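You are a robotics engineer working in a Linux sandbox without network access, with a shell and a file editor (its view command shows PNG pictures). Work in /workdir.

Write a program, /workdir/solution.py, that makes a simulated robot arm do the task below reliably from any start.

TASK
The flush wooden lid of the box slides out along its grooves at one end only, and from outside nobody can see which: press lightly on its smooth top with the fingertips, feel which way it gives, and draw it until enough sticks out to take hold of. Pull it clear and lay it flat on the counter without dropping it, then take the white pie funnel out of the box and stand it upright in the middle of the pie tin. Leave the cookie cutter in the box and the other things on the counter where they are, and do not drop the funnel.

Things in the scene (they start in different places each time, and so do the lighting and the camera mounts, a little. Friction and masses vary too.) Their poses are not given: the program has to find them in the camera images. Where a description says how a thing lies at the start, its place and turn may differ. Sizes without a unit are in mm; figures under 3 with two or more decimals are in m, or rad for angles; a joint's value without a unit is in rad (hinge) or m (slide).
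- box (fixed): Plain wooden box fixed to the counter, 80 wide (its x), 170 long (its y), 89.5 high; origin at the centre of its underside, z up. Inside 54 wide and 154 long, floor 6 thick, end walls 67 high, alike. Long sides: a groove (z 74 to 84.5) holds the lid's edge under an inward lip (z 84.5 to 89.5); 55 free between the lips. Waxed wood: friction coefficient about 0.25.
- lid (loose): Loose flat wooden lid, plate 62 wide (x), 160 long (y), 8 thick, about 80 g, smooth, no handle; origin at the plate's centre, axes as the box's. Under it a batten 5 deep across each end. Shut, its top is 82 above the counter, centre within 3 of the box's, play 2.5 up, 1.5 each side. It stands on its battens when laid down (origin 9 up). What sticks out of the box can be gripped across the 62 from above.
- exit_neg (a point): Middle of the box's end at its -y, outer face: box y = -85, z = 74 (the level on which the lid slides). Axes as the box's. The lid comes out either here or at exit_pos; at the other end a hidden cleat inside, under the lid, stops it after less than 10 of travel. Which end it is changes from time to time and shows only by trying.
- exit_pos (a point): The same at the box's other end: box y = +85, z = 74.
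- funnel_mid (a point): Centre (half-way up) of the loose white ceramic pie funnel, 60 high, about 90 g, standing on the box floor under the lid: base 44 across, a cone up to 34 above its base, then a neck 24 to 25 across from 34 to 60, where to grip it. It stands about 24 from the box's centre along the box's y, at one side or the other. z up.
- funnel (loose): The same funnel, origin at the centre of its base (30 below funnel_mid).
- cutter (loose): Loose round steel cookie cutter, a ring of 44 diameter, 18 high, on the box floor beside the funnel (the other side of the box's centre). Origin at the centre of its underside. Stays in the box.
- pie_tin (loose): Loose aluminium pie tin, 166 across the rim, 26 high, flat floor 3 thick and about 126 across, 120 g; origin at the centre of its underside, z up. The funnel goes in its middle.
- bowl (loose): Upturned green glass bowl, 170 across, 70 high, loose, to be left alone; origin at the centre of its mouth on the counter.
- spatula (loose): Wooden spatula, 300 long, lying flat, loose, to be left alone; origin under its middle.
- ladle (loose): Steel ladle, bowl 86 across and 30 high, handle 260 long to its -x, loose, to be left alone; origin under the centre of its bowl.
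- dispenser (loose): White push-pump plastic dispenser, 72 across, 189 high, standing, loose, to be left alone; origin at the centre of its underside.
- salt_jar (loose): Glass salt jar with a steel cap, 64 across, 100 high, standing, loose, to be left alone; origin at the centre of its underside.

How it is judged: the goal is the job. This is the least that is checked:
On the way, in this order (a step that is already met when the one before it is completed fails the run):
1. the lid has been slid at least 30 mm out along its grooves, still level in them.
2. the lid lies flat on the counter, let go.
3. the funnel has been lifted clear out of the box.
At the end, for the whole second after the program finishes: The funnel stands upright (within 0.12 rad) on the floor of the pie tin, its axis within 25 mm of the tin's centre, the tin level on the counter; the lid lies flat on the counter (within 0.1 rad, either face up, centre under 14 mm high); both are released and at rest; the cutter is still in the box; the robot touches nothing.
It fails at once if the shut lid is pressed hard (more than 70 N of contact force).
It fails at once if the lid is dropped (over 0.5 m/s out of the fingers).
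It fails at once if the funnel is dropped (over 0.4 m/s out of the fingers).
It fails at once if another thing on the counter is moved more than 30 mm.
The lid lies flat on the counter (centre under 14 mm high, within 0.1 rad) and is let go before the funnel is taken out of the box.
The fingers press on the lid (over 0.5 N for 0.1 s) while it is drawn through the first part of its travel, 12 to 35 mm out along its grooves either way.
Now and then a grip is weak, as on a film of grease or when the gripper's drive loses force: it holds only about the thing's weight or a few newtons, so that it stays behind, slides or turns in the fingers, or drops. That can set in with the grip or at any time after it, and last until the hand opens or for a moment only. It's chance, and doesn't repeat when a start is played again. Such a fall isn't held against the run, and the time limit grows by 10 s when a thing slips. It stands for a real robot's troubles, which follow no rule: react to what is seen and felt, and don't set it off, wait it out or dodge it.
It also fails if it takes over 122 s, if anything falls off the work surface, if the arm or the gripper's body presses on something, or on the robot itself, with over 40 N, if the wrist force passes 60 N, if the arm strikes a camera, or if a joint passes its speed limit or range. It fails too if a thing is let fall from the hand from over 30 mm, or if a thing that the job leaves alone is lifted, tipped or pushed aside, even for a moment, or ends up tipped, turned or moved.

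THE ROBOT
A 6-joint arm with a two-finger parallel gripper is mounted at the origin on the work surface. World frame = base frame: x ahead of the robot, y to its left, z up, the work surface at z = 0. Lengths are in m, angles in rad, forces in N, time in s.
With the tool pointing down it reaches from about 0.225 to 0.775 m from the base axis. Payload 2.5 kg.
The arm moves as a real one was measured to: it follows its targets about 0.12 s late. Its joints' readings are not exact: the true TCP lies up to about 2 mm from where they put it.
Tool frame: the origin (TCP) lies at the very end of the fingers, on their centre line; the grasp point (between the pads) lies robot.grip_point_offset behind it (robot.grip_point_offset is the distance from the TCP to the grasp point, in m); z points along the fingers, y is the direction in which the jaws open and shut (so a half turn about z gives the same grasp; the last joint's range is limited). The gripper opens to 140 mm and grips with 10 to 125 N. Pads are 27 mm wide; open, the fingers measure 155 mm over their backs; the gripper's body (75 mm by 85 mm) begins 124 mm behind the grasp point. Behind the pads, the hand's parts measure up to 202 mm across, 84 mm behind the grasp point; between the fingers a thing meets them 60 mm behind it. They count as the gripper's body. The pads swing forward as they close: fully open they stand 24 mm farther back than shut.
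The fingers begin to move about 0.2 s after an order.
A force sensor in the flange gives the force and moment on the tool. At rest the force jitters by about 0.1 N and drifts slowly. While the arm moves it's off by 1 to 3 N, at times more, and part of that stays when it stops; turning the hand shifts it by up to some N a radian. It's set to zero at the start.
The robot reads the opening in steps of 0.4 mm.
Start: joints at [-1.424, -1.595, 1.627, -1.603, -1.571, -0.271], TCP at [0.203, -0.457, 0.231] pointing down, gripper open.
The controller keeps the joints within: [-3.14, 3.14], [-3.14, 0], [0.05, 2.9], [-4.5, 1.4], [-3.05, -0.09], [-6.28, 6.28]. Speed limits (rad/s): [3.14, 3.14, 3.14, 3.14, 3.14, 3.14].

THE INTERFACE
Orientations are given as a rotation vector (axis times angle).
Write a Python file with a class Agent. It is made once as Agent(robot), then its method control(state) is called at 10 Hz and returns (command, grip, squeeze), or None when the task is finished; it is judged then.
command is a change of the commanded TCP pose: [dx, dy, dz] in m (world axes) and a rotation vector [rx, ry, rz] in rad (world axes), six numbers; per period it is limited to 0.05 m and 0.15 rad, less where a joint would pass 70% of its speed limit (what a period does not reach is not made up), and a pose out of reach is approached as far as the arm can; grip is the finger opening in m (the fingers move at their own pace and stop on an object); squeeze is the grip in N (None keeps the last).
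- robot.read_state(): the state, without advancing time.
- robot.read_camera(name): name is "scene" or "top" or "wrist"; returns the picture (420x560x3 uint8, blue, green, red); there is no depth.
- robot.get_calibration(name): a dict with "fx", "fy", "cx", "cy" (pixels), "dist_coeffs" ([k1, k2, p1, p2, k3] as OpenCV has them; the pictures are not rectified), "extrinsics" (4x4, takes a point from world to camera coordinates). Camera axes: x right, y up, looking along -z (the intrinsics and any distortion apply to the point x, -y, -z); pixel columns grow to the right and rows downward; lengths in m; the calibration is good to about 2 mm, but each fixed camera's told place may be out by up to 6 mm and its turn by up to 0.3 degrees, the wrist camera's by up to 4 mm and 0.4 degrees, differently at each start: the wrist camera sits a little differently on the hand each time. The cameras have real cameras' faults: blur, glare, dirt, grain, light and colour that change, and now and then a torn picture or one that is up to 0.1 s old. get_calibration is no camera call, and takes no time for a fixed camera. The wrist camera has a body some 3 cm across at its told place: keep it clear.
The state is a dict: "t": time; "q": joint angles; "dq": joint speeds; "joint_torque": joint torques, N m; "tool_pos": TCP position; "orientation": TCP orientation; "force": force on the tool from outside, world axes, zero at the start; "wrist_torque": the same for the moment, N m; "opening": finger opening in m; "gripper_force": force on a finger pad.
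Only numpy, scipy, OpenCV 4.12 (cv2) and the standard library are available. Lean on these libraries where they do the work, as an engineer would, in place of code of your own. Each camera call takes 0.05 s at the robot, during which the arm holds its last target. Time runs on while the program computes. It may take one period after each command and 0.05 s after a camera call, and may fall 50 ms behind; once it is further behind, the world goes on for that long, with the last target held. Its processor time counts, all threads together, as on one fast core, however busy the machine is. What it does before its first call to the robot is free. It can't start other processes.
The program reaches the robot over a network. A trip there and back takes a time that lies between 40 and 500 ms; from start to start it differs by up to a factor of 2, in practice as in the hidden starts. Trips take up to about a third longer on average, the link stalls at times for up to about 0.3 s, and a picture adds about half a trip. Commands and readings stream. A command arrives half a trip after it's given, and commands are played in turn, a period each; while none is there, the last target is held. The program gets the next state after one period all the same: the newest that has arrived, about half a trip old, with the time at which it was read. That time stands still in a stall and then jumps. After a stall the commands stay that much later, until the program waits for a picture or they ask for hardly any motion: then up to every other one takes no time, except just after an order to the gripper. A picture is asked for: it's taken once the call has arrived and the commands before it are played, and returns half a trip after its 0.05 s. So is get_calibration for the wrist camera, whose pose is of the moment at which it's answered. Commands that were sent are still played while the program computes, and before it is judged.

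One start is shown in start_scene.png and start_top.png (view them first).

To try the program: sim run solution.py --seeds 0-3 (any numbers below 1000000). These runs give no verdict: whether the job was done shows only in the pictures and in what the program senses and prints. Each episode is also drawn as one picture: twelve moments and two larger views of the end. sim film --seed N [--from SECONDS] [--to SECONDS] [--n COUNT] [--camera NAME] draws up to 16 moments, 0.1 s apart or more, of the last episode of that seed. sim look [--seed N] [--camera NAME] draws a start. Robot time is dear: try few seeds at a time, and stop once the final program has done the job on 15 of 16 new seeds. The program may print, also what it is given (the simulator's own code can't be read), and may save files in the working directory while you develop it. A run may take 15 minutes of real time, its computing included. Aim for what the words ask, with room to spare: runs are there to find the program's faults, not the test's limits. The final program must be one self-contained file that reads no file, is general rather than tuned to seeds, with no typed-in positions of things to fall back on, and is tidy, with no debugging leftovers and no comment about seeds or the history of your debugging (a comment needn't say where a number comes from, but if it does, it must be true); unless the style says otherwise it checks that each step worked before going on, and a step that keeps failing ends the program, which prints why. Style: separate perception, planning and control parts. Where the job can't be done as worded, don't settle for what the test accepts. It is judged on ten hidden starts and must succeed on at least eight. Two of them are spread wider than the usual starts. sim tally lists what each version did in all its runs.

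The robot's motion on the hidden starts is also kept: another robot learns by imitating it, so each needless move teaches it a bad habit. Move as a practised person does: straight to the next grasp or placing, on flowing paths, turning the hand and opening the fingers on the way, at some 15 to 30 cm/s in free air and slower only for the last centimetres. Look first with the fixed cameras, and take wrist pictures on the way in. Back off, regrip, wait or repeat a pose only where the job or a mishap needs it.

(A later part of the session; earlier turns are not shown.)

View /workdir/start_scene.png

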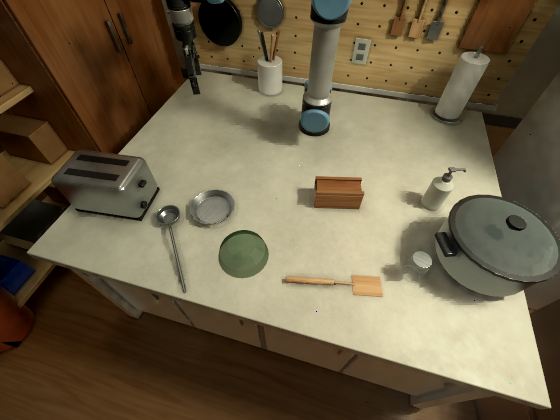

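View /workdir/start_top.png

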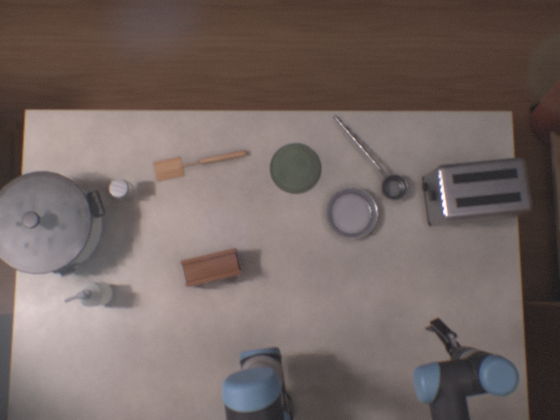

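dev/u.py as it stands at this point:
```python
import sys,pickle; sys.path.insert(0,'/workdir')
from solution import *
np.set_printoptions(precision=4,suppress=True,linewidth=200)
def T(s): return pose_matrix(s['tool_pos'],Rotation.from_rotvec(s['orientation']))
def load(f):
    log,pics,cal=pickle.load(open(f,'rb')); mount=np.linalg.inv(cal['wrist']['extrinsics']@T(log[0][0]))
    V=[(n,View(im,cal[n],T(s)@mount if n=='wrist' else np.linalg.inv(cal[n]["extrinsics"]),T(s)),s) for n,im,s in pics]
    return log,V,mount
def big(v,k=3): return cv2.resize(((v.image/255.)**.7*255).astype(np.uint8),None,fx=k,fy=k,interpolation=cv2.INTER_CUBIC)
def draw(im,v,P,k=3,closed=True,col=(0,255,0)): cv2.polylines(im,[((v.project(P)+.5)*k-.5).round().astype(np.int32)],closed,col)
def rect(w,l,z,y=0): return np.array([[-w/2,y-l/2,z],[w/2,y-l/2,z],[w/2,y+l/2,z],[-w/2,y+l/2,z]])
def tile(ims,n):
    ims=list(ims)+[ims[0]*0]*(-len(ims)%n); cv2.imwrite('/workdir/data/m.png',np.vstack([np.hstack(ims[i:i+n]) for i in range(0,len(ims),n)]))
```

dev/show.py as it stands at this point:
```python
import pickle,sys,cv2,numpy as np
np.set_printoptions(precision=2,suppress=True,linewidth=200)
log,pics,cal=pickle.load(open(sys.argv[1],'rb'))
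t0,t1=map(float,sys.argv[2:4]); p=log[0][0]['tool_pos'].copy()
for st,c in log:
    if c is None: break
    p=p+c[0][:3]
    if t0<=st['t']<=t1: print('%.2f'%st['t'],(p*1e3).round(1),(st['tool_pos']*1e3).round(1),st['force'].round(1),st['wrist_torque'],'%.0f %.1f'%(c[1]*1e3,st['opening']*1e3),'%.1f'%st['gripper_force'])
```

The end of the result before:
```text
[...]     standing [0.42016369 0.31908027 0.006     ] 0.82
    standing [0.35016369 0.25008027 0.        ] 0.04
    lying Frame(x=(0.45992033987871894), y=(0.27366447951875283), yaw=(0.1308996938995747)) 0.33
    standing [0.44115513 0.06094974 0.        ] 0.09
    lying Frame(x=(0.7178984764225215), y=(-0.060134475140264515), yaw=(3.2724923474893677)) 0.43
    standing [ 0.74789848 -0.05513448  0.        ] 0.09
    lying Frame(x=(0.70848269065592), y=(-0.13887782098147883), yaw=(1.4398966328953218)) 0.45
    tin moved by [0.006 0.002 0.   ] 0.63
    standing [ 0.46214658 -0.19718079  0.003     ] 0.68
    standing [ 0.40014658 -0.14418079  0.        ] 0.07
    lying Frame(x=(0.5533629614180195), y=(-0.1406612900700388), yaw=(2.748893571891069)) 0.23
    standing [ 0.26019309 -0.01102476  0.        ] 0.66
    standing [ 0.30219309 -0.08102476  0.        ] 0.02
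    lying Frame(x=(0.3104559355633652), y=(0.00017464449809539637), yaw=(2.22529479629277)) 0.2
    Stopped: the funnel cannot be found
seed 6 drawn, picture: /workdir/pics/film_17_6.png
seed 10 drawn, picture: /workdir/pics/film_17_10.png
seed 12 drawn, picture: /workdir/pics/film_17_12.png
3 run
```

```bash
cd /workdir; python3 - <<'E'
import sys; sys.path.insert(0,'dev')
from u import *
im=[v.image for n,v,s in load('data/r_710957.pkl')[1][6:10]]+[v.image for n,v,s in load('data/r_096830.pkl')[1][6:10]]+[v.image for n,v,s in load('data/r_328887.pkl')[1][3:7]]
tile(im,4)
E
python3 dev/show.py data/r_328887.pkl 10 14.6;python3 dev/show.py data/r_710957.pkl 54.5 56.2; sim film --seed 6 --from 46 --to 58 --n 12; sim film --seed 12 --from 12 --to 16 --n 12
```

View /workdir/data/m.png

View /workdir/pics/film_17_12.png

```text
10.27 [536.3 273.1  90.3] [536.4 273.3 101.5] [-0.5  0.5 -0. ] [-0.01 -0.03  0.01] 90 89.9 0.0
10.37 [536.3 273.   81.2] [536.4 273.3 101.5] [-0.5  0.3 -0.1] [-0.01 -0.03  0.  ] 90 89.9 0.0
10.48 [536.3 272.9  72.9] [536.4 273.3 101.5] [-0.8  0.4  0.1] [-0.01 -0.03  0.  ] 90 89.9 0.0
10.58 [536.3 272.8  70. ] [536.4 273.3 100.9] [-0.4  0.3  0.3] [-0.01 -0.03  0.01] 90 89.9 0.0
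10.68 [536.3 272.8  70. ] [536.5 273.3  98. ] [-0.7  0.8  1.3] [-0.04 -0.04  0.01] 40 89.9 0.0
10.78 [536.3 272.8  70. ] [536.5 273.2  90.4] [-0.4  0.4  0.6] [-0.02 -0.03  0.02] 40 89.9 0.0
10.88 [536.3 272.8  70. ] [536.4 273.   81.8] [-1.2  0.4  0.1] [-0.01 -0.05 -0.01] 40 89.9 0.0
10.97 [536.3 272.8  70. ] [536.2 272.9  74.9] [-0.4  1.   0.5] [-0.03 -0.06 -0.01] 40 89.9 0.0
11.08 [536.3 272.8  70. ] [536.2 272.8  71. ] [-0.4  1.  -0.3] [-0.05 -0.01  0.04] 40 89.9 0.0
11.18 [536.3 272.8  70. ] [536.2 272.8  70.2] [-0.8  0.4 -0. ] [-0.01 -0.04  0.  ] 40 89.9 0.0
11.28 [536.3 272.8  70. ] [536.3 272.8  70. ] [-0.8  0.4  0. ] [-0.01 -0.04  0.  ] 40 69.8 0.0
11.39 [536.8 275.8  70. ] [536.3 272.8  70.2] [-1.7  0.2  2.4] [-0.09  0.14 -0.02] 40 60.4 28.6
11.48 [538.1 284.3  70.1] [536.4 272.9  70.2] [-1.3  0.3  2.1] [-0.09  0.15 -0.02] 40 60.4 28.6
11.58 [539.8 295.1  70.2] [536.4 272.8  70.1] [-0.9  0.4  0.5] [-0.04 -0.11  0.01] 40 61.2 12.2
11.68 [541.5 306.   70.3] [536.3 272.8  70. ] [-0.7  1.   0.3] [-0.01 -0.1   0.01] 40 61.9 3.6
11.78 [543.2 316.8  70.4] [536.3 273.2  70. ] [-0.9  0.2  0.5] [-0.18 -0.03  0.01] 40 61.9 3.5
11.88 [544.9 327.6  70.5] [536.8 276.   70. ] [-0.9 -0.  -0.1] [-0.2  -0.01  0.01] 40 61.9 3.5
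11.98 [546.6 338.5  70.7] [538.  283.   70.1] [-0.2 -0.6 -0.4] [-0.14  0.01  0.01] 40 61.9 3.4
12.07 [548.3 349.3  70.8] [539.4 292.   70.2] [-0.5 -0.3  0.1] [-0.08  0.   -0.  ] 40 61.9 3.4
12.18 [550.  360.1  70.9] [541.2 303.5  70.3] [-1.  -0.2 -0.4] [-0.03 -0.02 -0.02] 40 61.9 3.3
12.28 [551.3 368.7  71. ] [542.9 314.3  70.5] [-0.2  0.5 -0.1] [-0.06  0.    0.02] 40 60.1 32.6
12.39 [551.8 371.6  71. ] [544.7 326.   70.5] [-1.1  0.6 -0.9] [ 0.   -0.06  0.01] 40 60.1 32.5
12.48 [551.8 371.6  71. ] [546.2 336.   70.6] [-0.5  1.1 -0.7] [ 0.01 -0.03  0.01] 40 60.1 32.5
12.58 [551.8 371.6  71. ] [547.9 346.8  70.6] [-1.1  2.  -0.5] [ 0.01 -0.04  0.01] 40 60.1 32.5
12.68 [554.2 369.2  71.4] [549.6 357.4  70.8] [-0.8  1.5 -0.9] [ 0.05 -0.06  0.01] 40 60.1 32.5
13.32 [561.4 361.8  72.6] [551.7 371.6  70.9] [-1.   1.  -0.8] [ 0.   -0.05  0.01] 40 60.1 32.5
13.43 [573.5 349.6  74.5] [551.7 371.6  70.9] [-0.8  0.9 -0.7] [ 0.   -0.05  0.02] 40 60.1 32.5
13.53 [588.7 334.2  77. ] [551.7 371.6  70.9] [-0.9  1.  -0.8] [ 0.   -0.05  0.02] 40 60.1 32.5
13.62 [603.6 318.9  79.3] [552.1 371.2  70.9] [-1.   1.1 -0.7] [ 0.05 -0.    0.01] 40 60.1 32.5
13.73 [614.8 307.5  77.5] [555.1 368.2  71.5] [-1.6  1.  -0.9] [0.09 0.03 0.01] 40 60.1 32.5
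13.82 [560.3 364.4  72.5] [560.3 364.4  72.5] [-3.8 28.  -0.6] [ 8.99  0.84 -0.06] 40 60.1 32.5
13.93 [560.3 364.4  72.5] [572.2 354.6  75.1] [-3.  31.6  1.8] [ 9.6   0.67 -0.26] 90 60.1 32.6
14.03 [560.3 364.4  72.5] [585.  342.5  77.4] [-2.1 34.8  2.9] [11.21  0.66 -0.71] 90 60.1 34.4
14.12 [560.3 364.4  72.5] [599.5 329.4  79.7] [-0.7 51.4  7.8] [15.88  0.28 -1.26] 90 60.1 48.7
14.22 [560.3 364.4  74.7] [607.1 322.   79.3] [13.5 17.4  4.9] [ 6.5  -3.16 -0.39] 90 60.1 38.3
14.32 [560.3 364.4  81.1] [589.4 334.5  75.1] [-3.4  2.9 -1.4] [0.38 0.41 0.01] 90 60.1 32.3
14.43 [560.3 364.4  91.8] [581.7 342.3  74.5] [-0.8  1.1 -0.9] [0.11 0.07 0.01] 90 60.1 32.3
14.53 [560.2 364.2 106.7] [580.5 343.4  74.4] [-0.6  0.4  0.5] [ 0.01 -0.01 -0.01] 90 82.4 0.0
54.52 [ 485.2 -392.4   86.3] [ 481.5 -372.7  143.5] [ 1.6 -4.4  1.7] [-0.43  1.5  -0.22] 2 22.0 26.5
54.62 [ 485.2 -392.4   71.3] [ 483.3 -382.2  133.9] [ 1.6 -5.   1.4] [-0.44  1.54 -0.23] 2 22.0 26.5
54.72 [ 485.2 -392.4   60.5] [ 484.3 -387.9  123.2] [ 1.4 -5.1  0.8] [-0.43  1.58 -0.22] 2 22.0 26.5
54.83 [ 485.2 -392.4   56.5] [ 484.9 -391.2  109.7] [ 1.2 -4.7  1. ] [-0.44  1.62 -0.2 ] 2 22.0 26.5
54.92 [ 485.2 -392.4   53.6] [ 485.1 -392.3   97.5] [ 1.3 -4.3  1.7] [-0.4  1.6 -0.2] 2 22.0 26.5
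55.02 [ 485.2 -392.4   50.7] [ 485.2 -392.5   81.9] [ 1.5 -4.9  1. ] [-0.42  1.63 -0.19] 2 22.0 26.5
55.12 [ 485.2 -392.4   47.7] [ 485.2 -392.4   69.7] [ 1.7 -4.2  0.4] [-0.42  1.66 -0.18] 2 22.0 26.5
55.22 [ 485.2 -392.4   45.3] [ 485.1 -392.2   60.8] [ 1.6 -5.2 -0.1] [-0.43  1.7  -0.2 ] 2 22.0 26.5
55.33 [ 485.2 -392.4   45.3] [ 485.1 -392.3   55.9] [ 1.1 -4.   0.9] [-0.41  1.63 -0.17] 2 22.0 26.5
55.42 [ 485.2 -392.4   45.3] [ 485.2 -392.3   52.7] [ 1.2 -4.4  1.2] [-0.41  1.62 -0.18] 2 22.0 26.5
55.51 [ 485.2 -392.4   45.3] [ 485.3 -392.4   50.4] [-0.5 -2.6 10.1] [ 0.48 -0.44  0.25] 2 22.0 27.0
55.60 [ 485.2 -392.4   45.3] [ 486.2 -393.    49.6] [-2.5 -1.4 26.7] [ 1.99 -4.02  0.93] 80 22.0 27.6
55.72 [ 485.2 -392.4   45.3] [ 486.8 -393.4   48.8] [-3.6  0.4 33.5] [ 2.68 -5.59  1.27] 80 22.0 27.6
55.82 [ 485.2 -392.4   45.3] [ 486.9 -393.4   48.7] [-3.6  0.3 33.7] [ 2.72 -5.61  1.32] 80 22.0 27.6
55.92 [ 485.2 -392.4   48.1] [ 486.9 -393.5   48.7] [-3.7  0.7 34.2] [ 2.85 -5.64  1.45] 80 22.0 27.6
56.02 [ 485.2 -392.4   56.3] [ 486.9 -393.5   48.7] [-3.7  0.8 34.4] [ 2.87 -5.65  1.46] 80 22.0 27.6
56.12 [ 485.2 -392.4   70.1] [ 485.9 -393.    47. ] [ 0.9 -4.   1.9] [-0.33  1.53 -0.13] 80 30.2 0.0
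picture: /workdir/pics/part_2_6.png
picture: /workdir/pics/part_3_12.png
```

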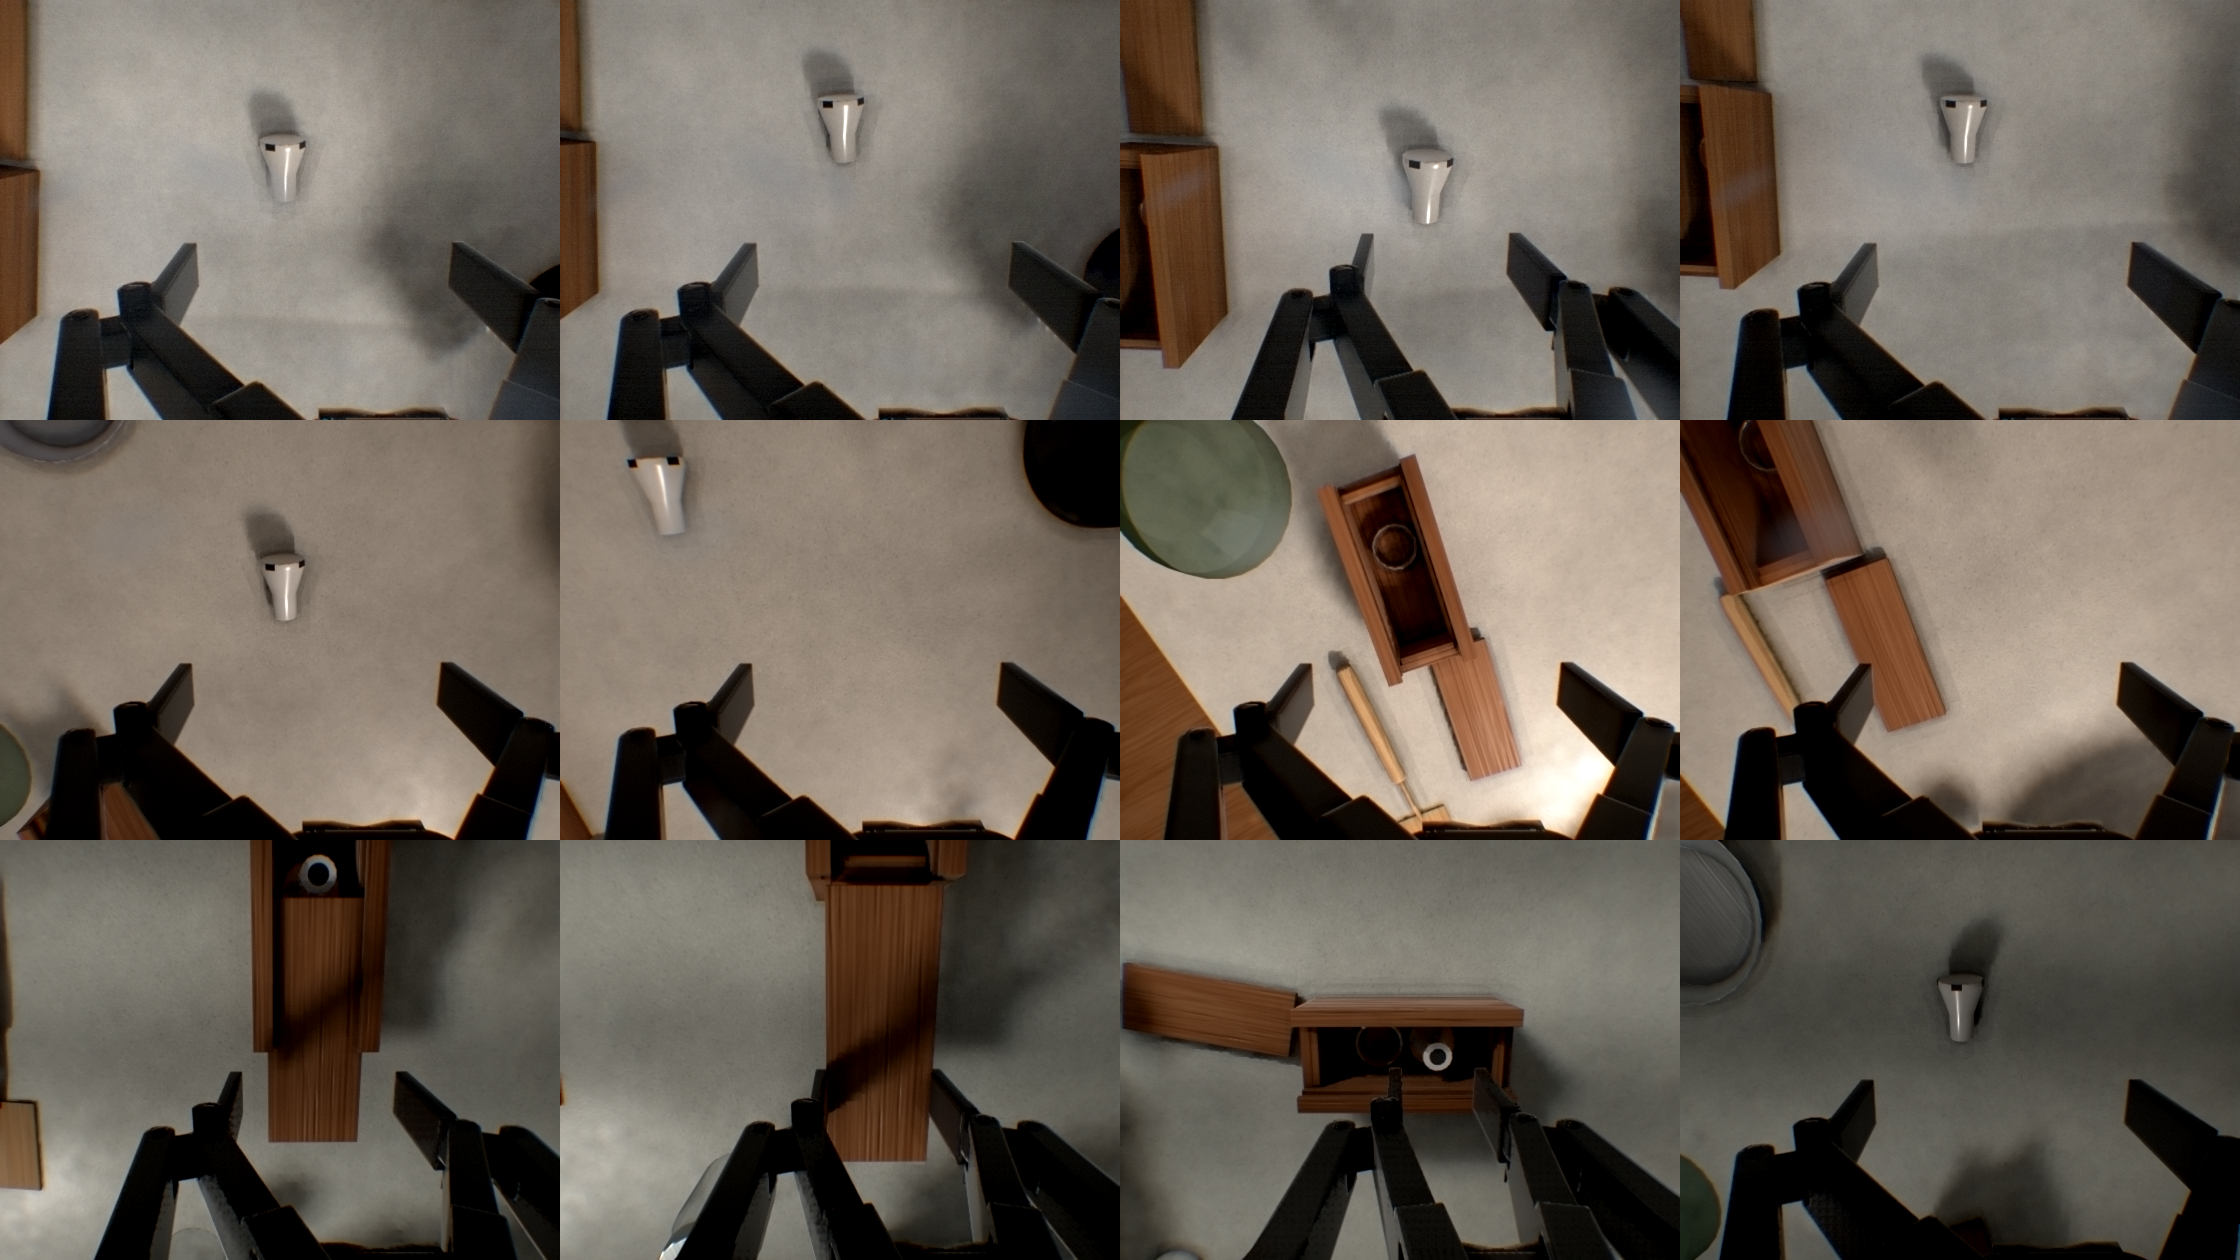

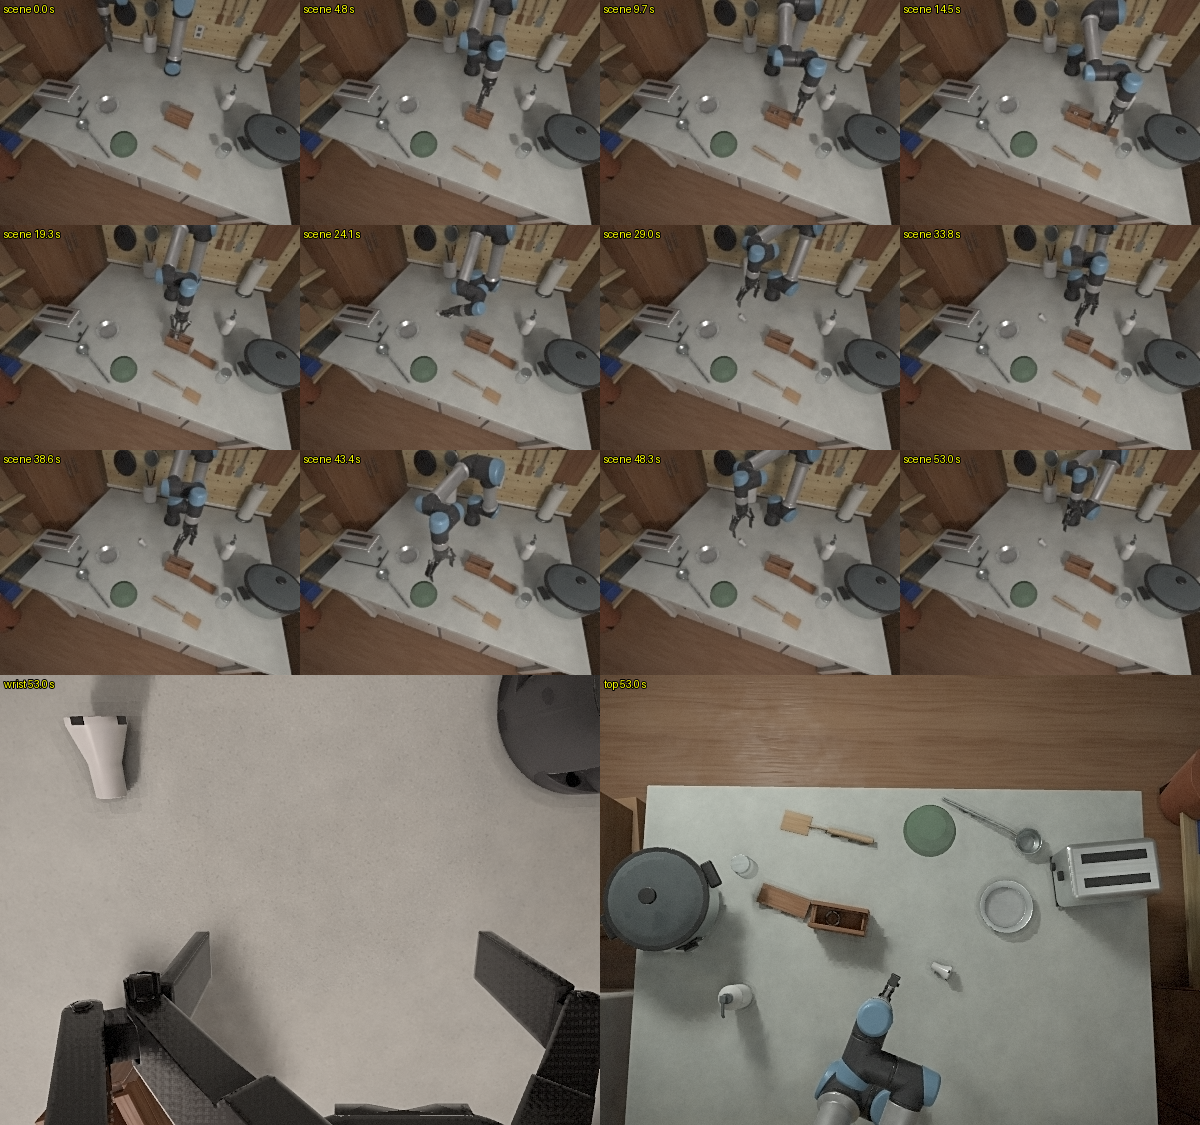

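View /workdir/pics/part_2_6.png

```bash
cd /workdir; python3 dev/show.py data/r_710957.pkl 32.6 34.3;python3 dev/show.py data/r_710957.pkl 49.5 51.5; sim film --seed 6 --from 49 --to 57 --n 9 --camera wrist; cp pics/$(ls -t pics | head -1) data/m.png
```

View /workdir/data/m.png

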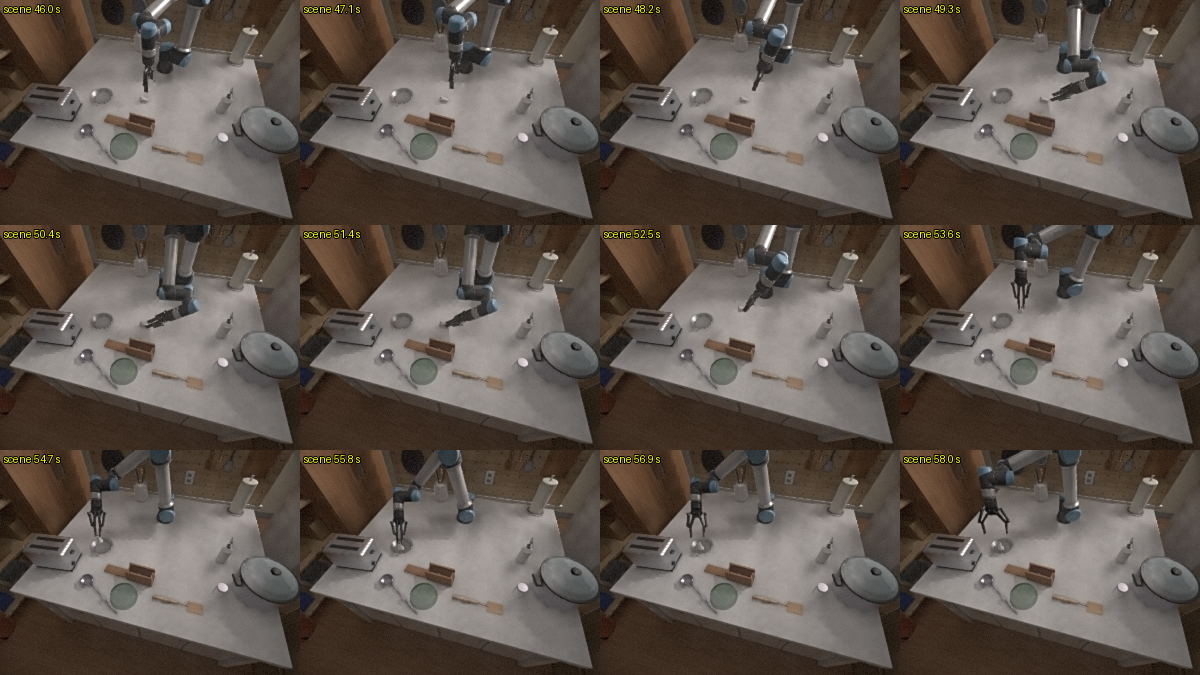

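```text
32.65 [ 356.9 -121.6    2.7] [ 356.9 -121.6   14.8] [0.5 0.3 0.2] [0.01 0.01 0.01] 2 44.0 0.0
32.76 [ 356.9 -121.6    2.7] [ 356.9 -121.7   11.6] [ 0.3 -0.2  0.5] [ 0.01  0.   -0.  ] 2 44.0 0.0
32.86 [ 356.9 -121.6    2.7] [ 356.9 -121.6    8.7] [0.7 0.6 0.4] [ 0.02 -0.01 -0.02] 2 44.0 0.0
32.95 [ 356.9 -121.6    2.7] [ 356.9 -121.6    6.1] [0.8 0.1 0.1] [-0.   -0.01  0.  ] 2 44.0 0.0
33.06 [ 356.9 -121.6    2.7] [ 356.9 -121.6    3.7] [ 0.3 -0.5  0. ] [-0.    0.    0.01] 2 44.0 0.0
33.14 [ 356.9 -121.6    2.7] [ 356.9 -121.6    2.9] [ 0.5 -0.2 -0.1] [ 0.   -0.02 -0.  ] 2 44.0 0.0
33.26 [ 356.9 -121.6    2.7] [ 356.9 -121.6    2.7] [-1.6  0.1  1.3] [ 0.14  0.75 -0.04] 2 25.7 1.1
33.36 [ 356.9 -121.6    6.3] [ 357.  -121.7    2.8] [ 0.3 -0.2  2.5] [ 0.1   0.06 -0.01] 2 22.8 27.3
33.45 [ 356.9 -121.6   16.7] [ 357.  -121.7    2.8] [ 0.3 -0.7  1.7] [-0.02 -0.04  0.01] 2 22.8 26.5
33.56 [ 356.9 -121.6   33.4] [ 356.9 -121.6    2.7] [ 0.7 -0.8  0.4] [-0.04 -0.04  0.  ] 2 24.2 4.2
33.66 [ 356.9 -121.6   51.4] [ 356.9 -121.6    2.7] [ 0.5 -0.6  0.6] [-0.04 -0.04  0.01] 2 24.2 3.1
33.75 [ 356.9 -121.6   69.3] [ 356.9 -121.6    2.9] [ 0.8 -0.2 -0.4] [ 0.02 -0.01  0.01] 2 24.2 3.0
33.85 [ 356.9 -121.6   87.3] [ 356.8 -121.5    5.6] [ 1.3 -0.6 -0.7] [ 0.03 -0.03  0.01] 2 24.2 2.8
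33.95 [ 356.9 -121.6  105.3] [ 356.7 -121.5   13.5] [ 0.8 -0.3 -0.8] [ 0.05 -0.04  0.01] 2 24.2 2.5
34.06 [ 356.9 -121.6  108.4] [ 357.  -121.6   28.8] [ 0.2  0.  -0.2] [ 0.02  0.   -0.  ] 44 6.3 0.0
34.15 [ 356.9 -121.6  117.6] [ 357.1 -121.8   44.4] [ 0.8 -0.4 -0.7] [-0.01 -0.05 -0.01] 44 1.9 0.0
34.26 [ 356.9 -121.6  126.9] [ 357.2 -121.9   63.7] [ 1.1 -0.8 -0.7] [ 0.01 -0.01 -0.01] 44 1.9 0.0
49.52 [421.7 -43.9  26. ] [421.8 -30.5  37.2] [ 0.7 -2.3 -0.6] [ 1.42 -0.06  0.06] 44 44.0 0.0
49.62 [421.7 -46.1  24.1] [421.6 -34.9  33.4] [ 0.6 -2.3 -1.5] [ 1.42 -0.06  0.07] 44 44.0 0.0
49.72 [421.7 -48.4  22.1] [421.7 -37.4  31.4] [ 0.5 -2.4 -1.5] [ 1.42 -0.08  0.06] 44 44.0 0.0
49.82 [421.7 -50.7  20.2] [421.7 -39.7  29.4] [ 0.2 -1.8 -1. ] [ 1.43 -0.04  0.05] 44 44.0 0.0
49.92 [421.7 -52.9  18.3] [421.7 -42.   27.5] [ 0.6 -1.7 -1.5] [ 1.42 -0.05  0.06] 44 44.0 0.0
50.02 [421.7 -55.2  16.4] [421.7 -44.5  25.4] [ 1.3 -2.  -1. ] [ 1.42 -0.05  0.06] 44 44.0 0.0
50.12 [421.7 -57.5  14.4] [421.7 -46.7  23.5] [ 0.9 -1.5 -1.4] [ 1.43 -0.05  0.05] 44 44.0 0.0
50.22 [421.7 -59.2  13. ] [421.7 -48.8  21.8] [ 0.5 -2.  -1.4] [ 1.42 -0.06  0.07] 44 44.0 0.0
50.31 [421.7 -59.2  13. ] [421.7 -50.9  20. ] [ 1.  -1.9 -1.1] [ 1.43 -0.07  0.06] 2 44.0 0.0
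50.42 [421.7 -59.2  13. ] [421.7 -53.4  17.9] [ 1.  -1.7 -1. ] [ 1.43 -0.06  0.06] 2 44.0 0.0
50.51 [421.7 -59.2  13. ] [421.7 -55.4  16.2] [ 1.2 -1.4 -1.2] [ 1.43 -0.06  0.06] 2 44.0 0.0
50.62 [421.7 -59.2  13. ] [421.7 -57.8  14.1] [ 0.8 -2.6 -1.3] [ 1.41 -0.07  0.08] 2 44.0 0.0
50.72 [421.7 -59.2  13. ] [421.7 -58.8  13.2] [ 1.1 -2.4 -0.7] [ 1.41 -0.05  0.07] 2 44.0 0.0
50.83 [421.7 -59.2  13. ] [421.7 -59.1  13. ] [ 0.9 -1.9 -1.1] [ 1.42 -0.06  0.06] 2 36.2 0.0
50.92 [421.7 -59.2  15.8] [421.7 -59.2  13.1] [ 1.  -2.  -0.3] [ 1.24 -0.01  0.01] 2 22.0 26.6
51.02 [421.7 -59.2  22.1] [421.7 -59.2  13.1] [ 1.  -2.  -0.2] [ 1.24 -0.01  0.  ] 2 22.0 26.6
51.12 [421.7 -59.2  33.2] [421.7 -59.2  13.1] [ 0.9 -1.9 -0.3] [ 1.24 -0.01  0.  ] 2 22.0 26.7
51.23 [421.7 -59.2  47.5] [421.7 -59.2  13.1] [ 1.2 -1.9 -0.7] [ 1.29 -0.05  0.05] 2 22.0 26.6
51.33 [421.7 -59.2  61.9] [421.6 -59.1  14.1] [ 0.5 -1.8 -3.2] [ 1.8  -0.06  0.06] 2 22.0 26.5
51.42 [421.7 -59.2  76.3] [421.5 -59.1  17.9] [ 1.  -1.6 -2.6] [ 1.81 -0.07  0.06] 2 22.0 26.5
picture: /workdir/pics/part_4_6.png
```

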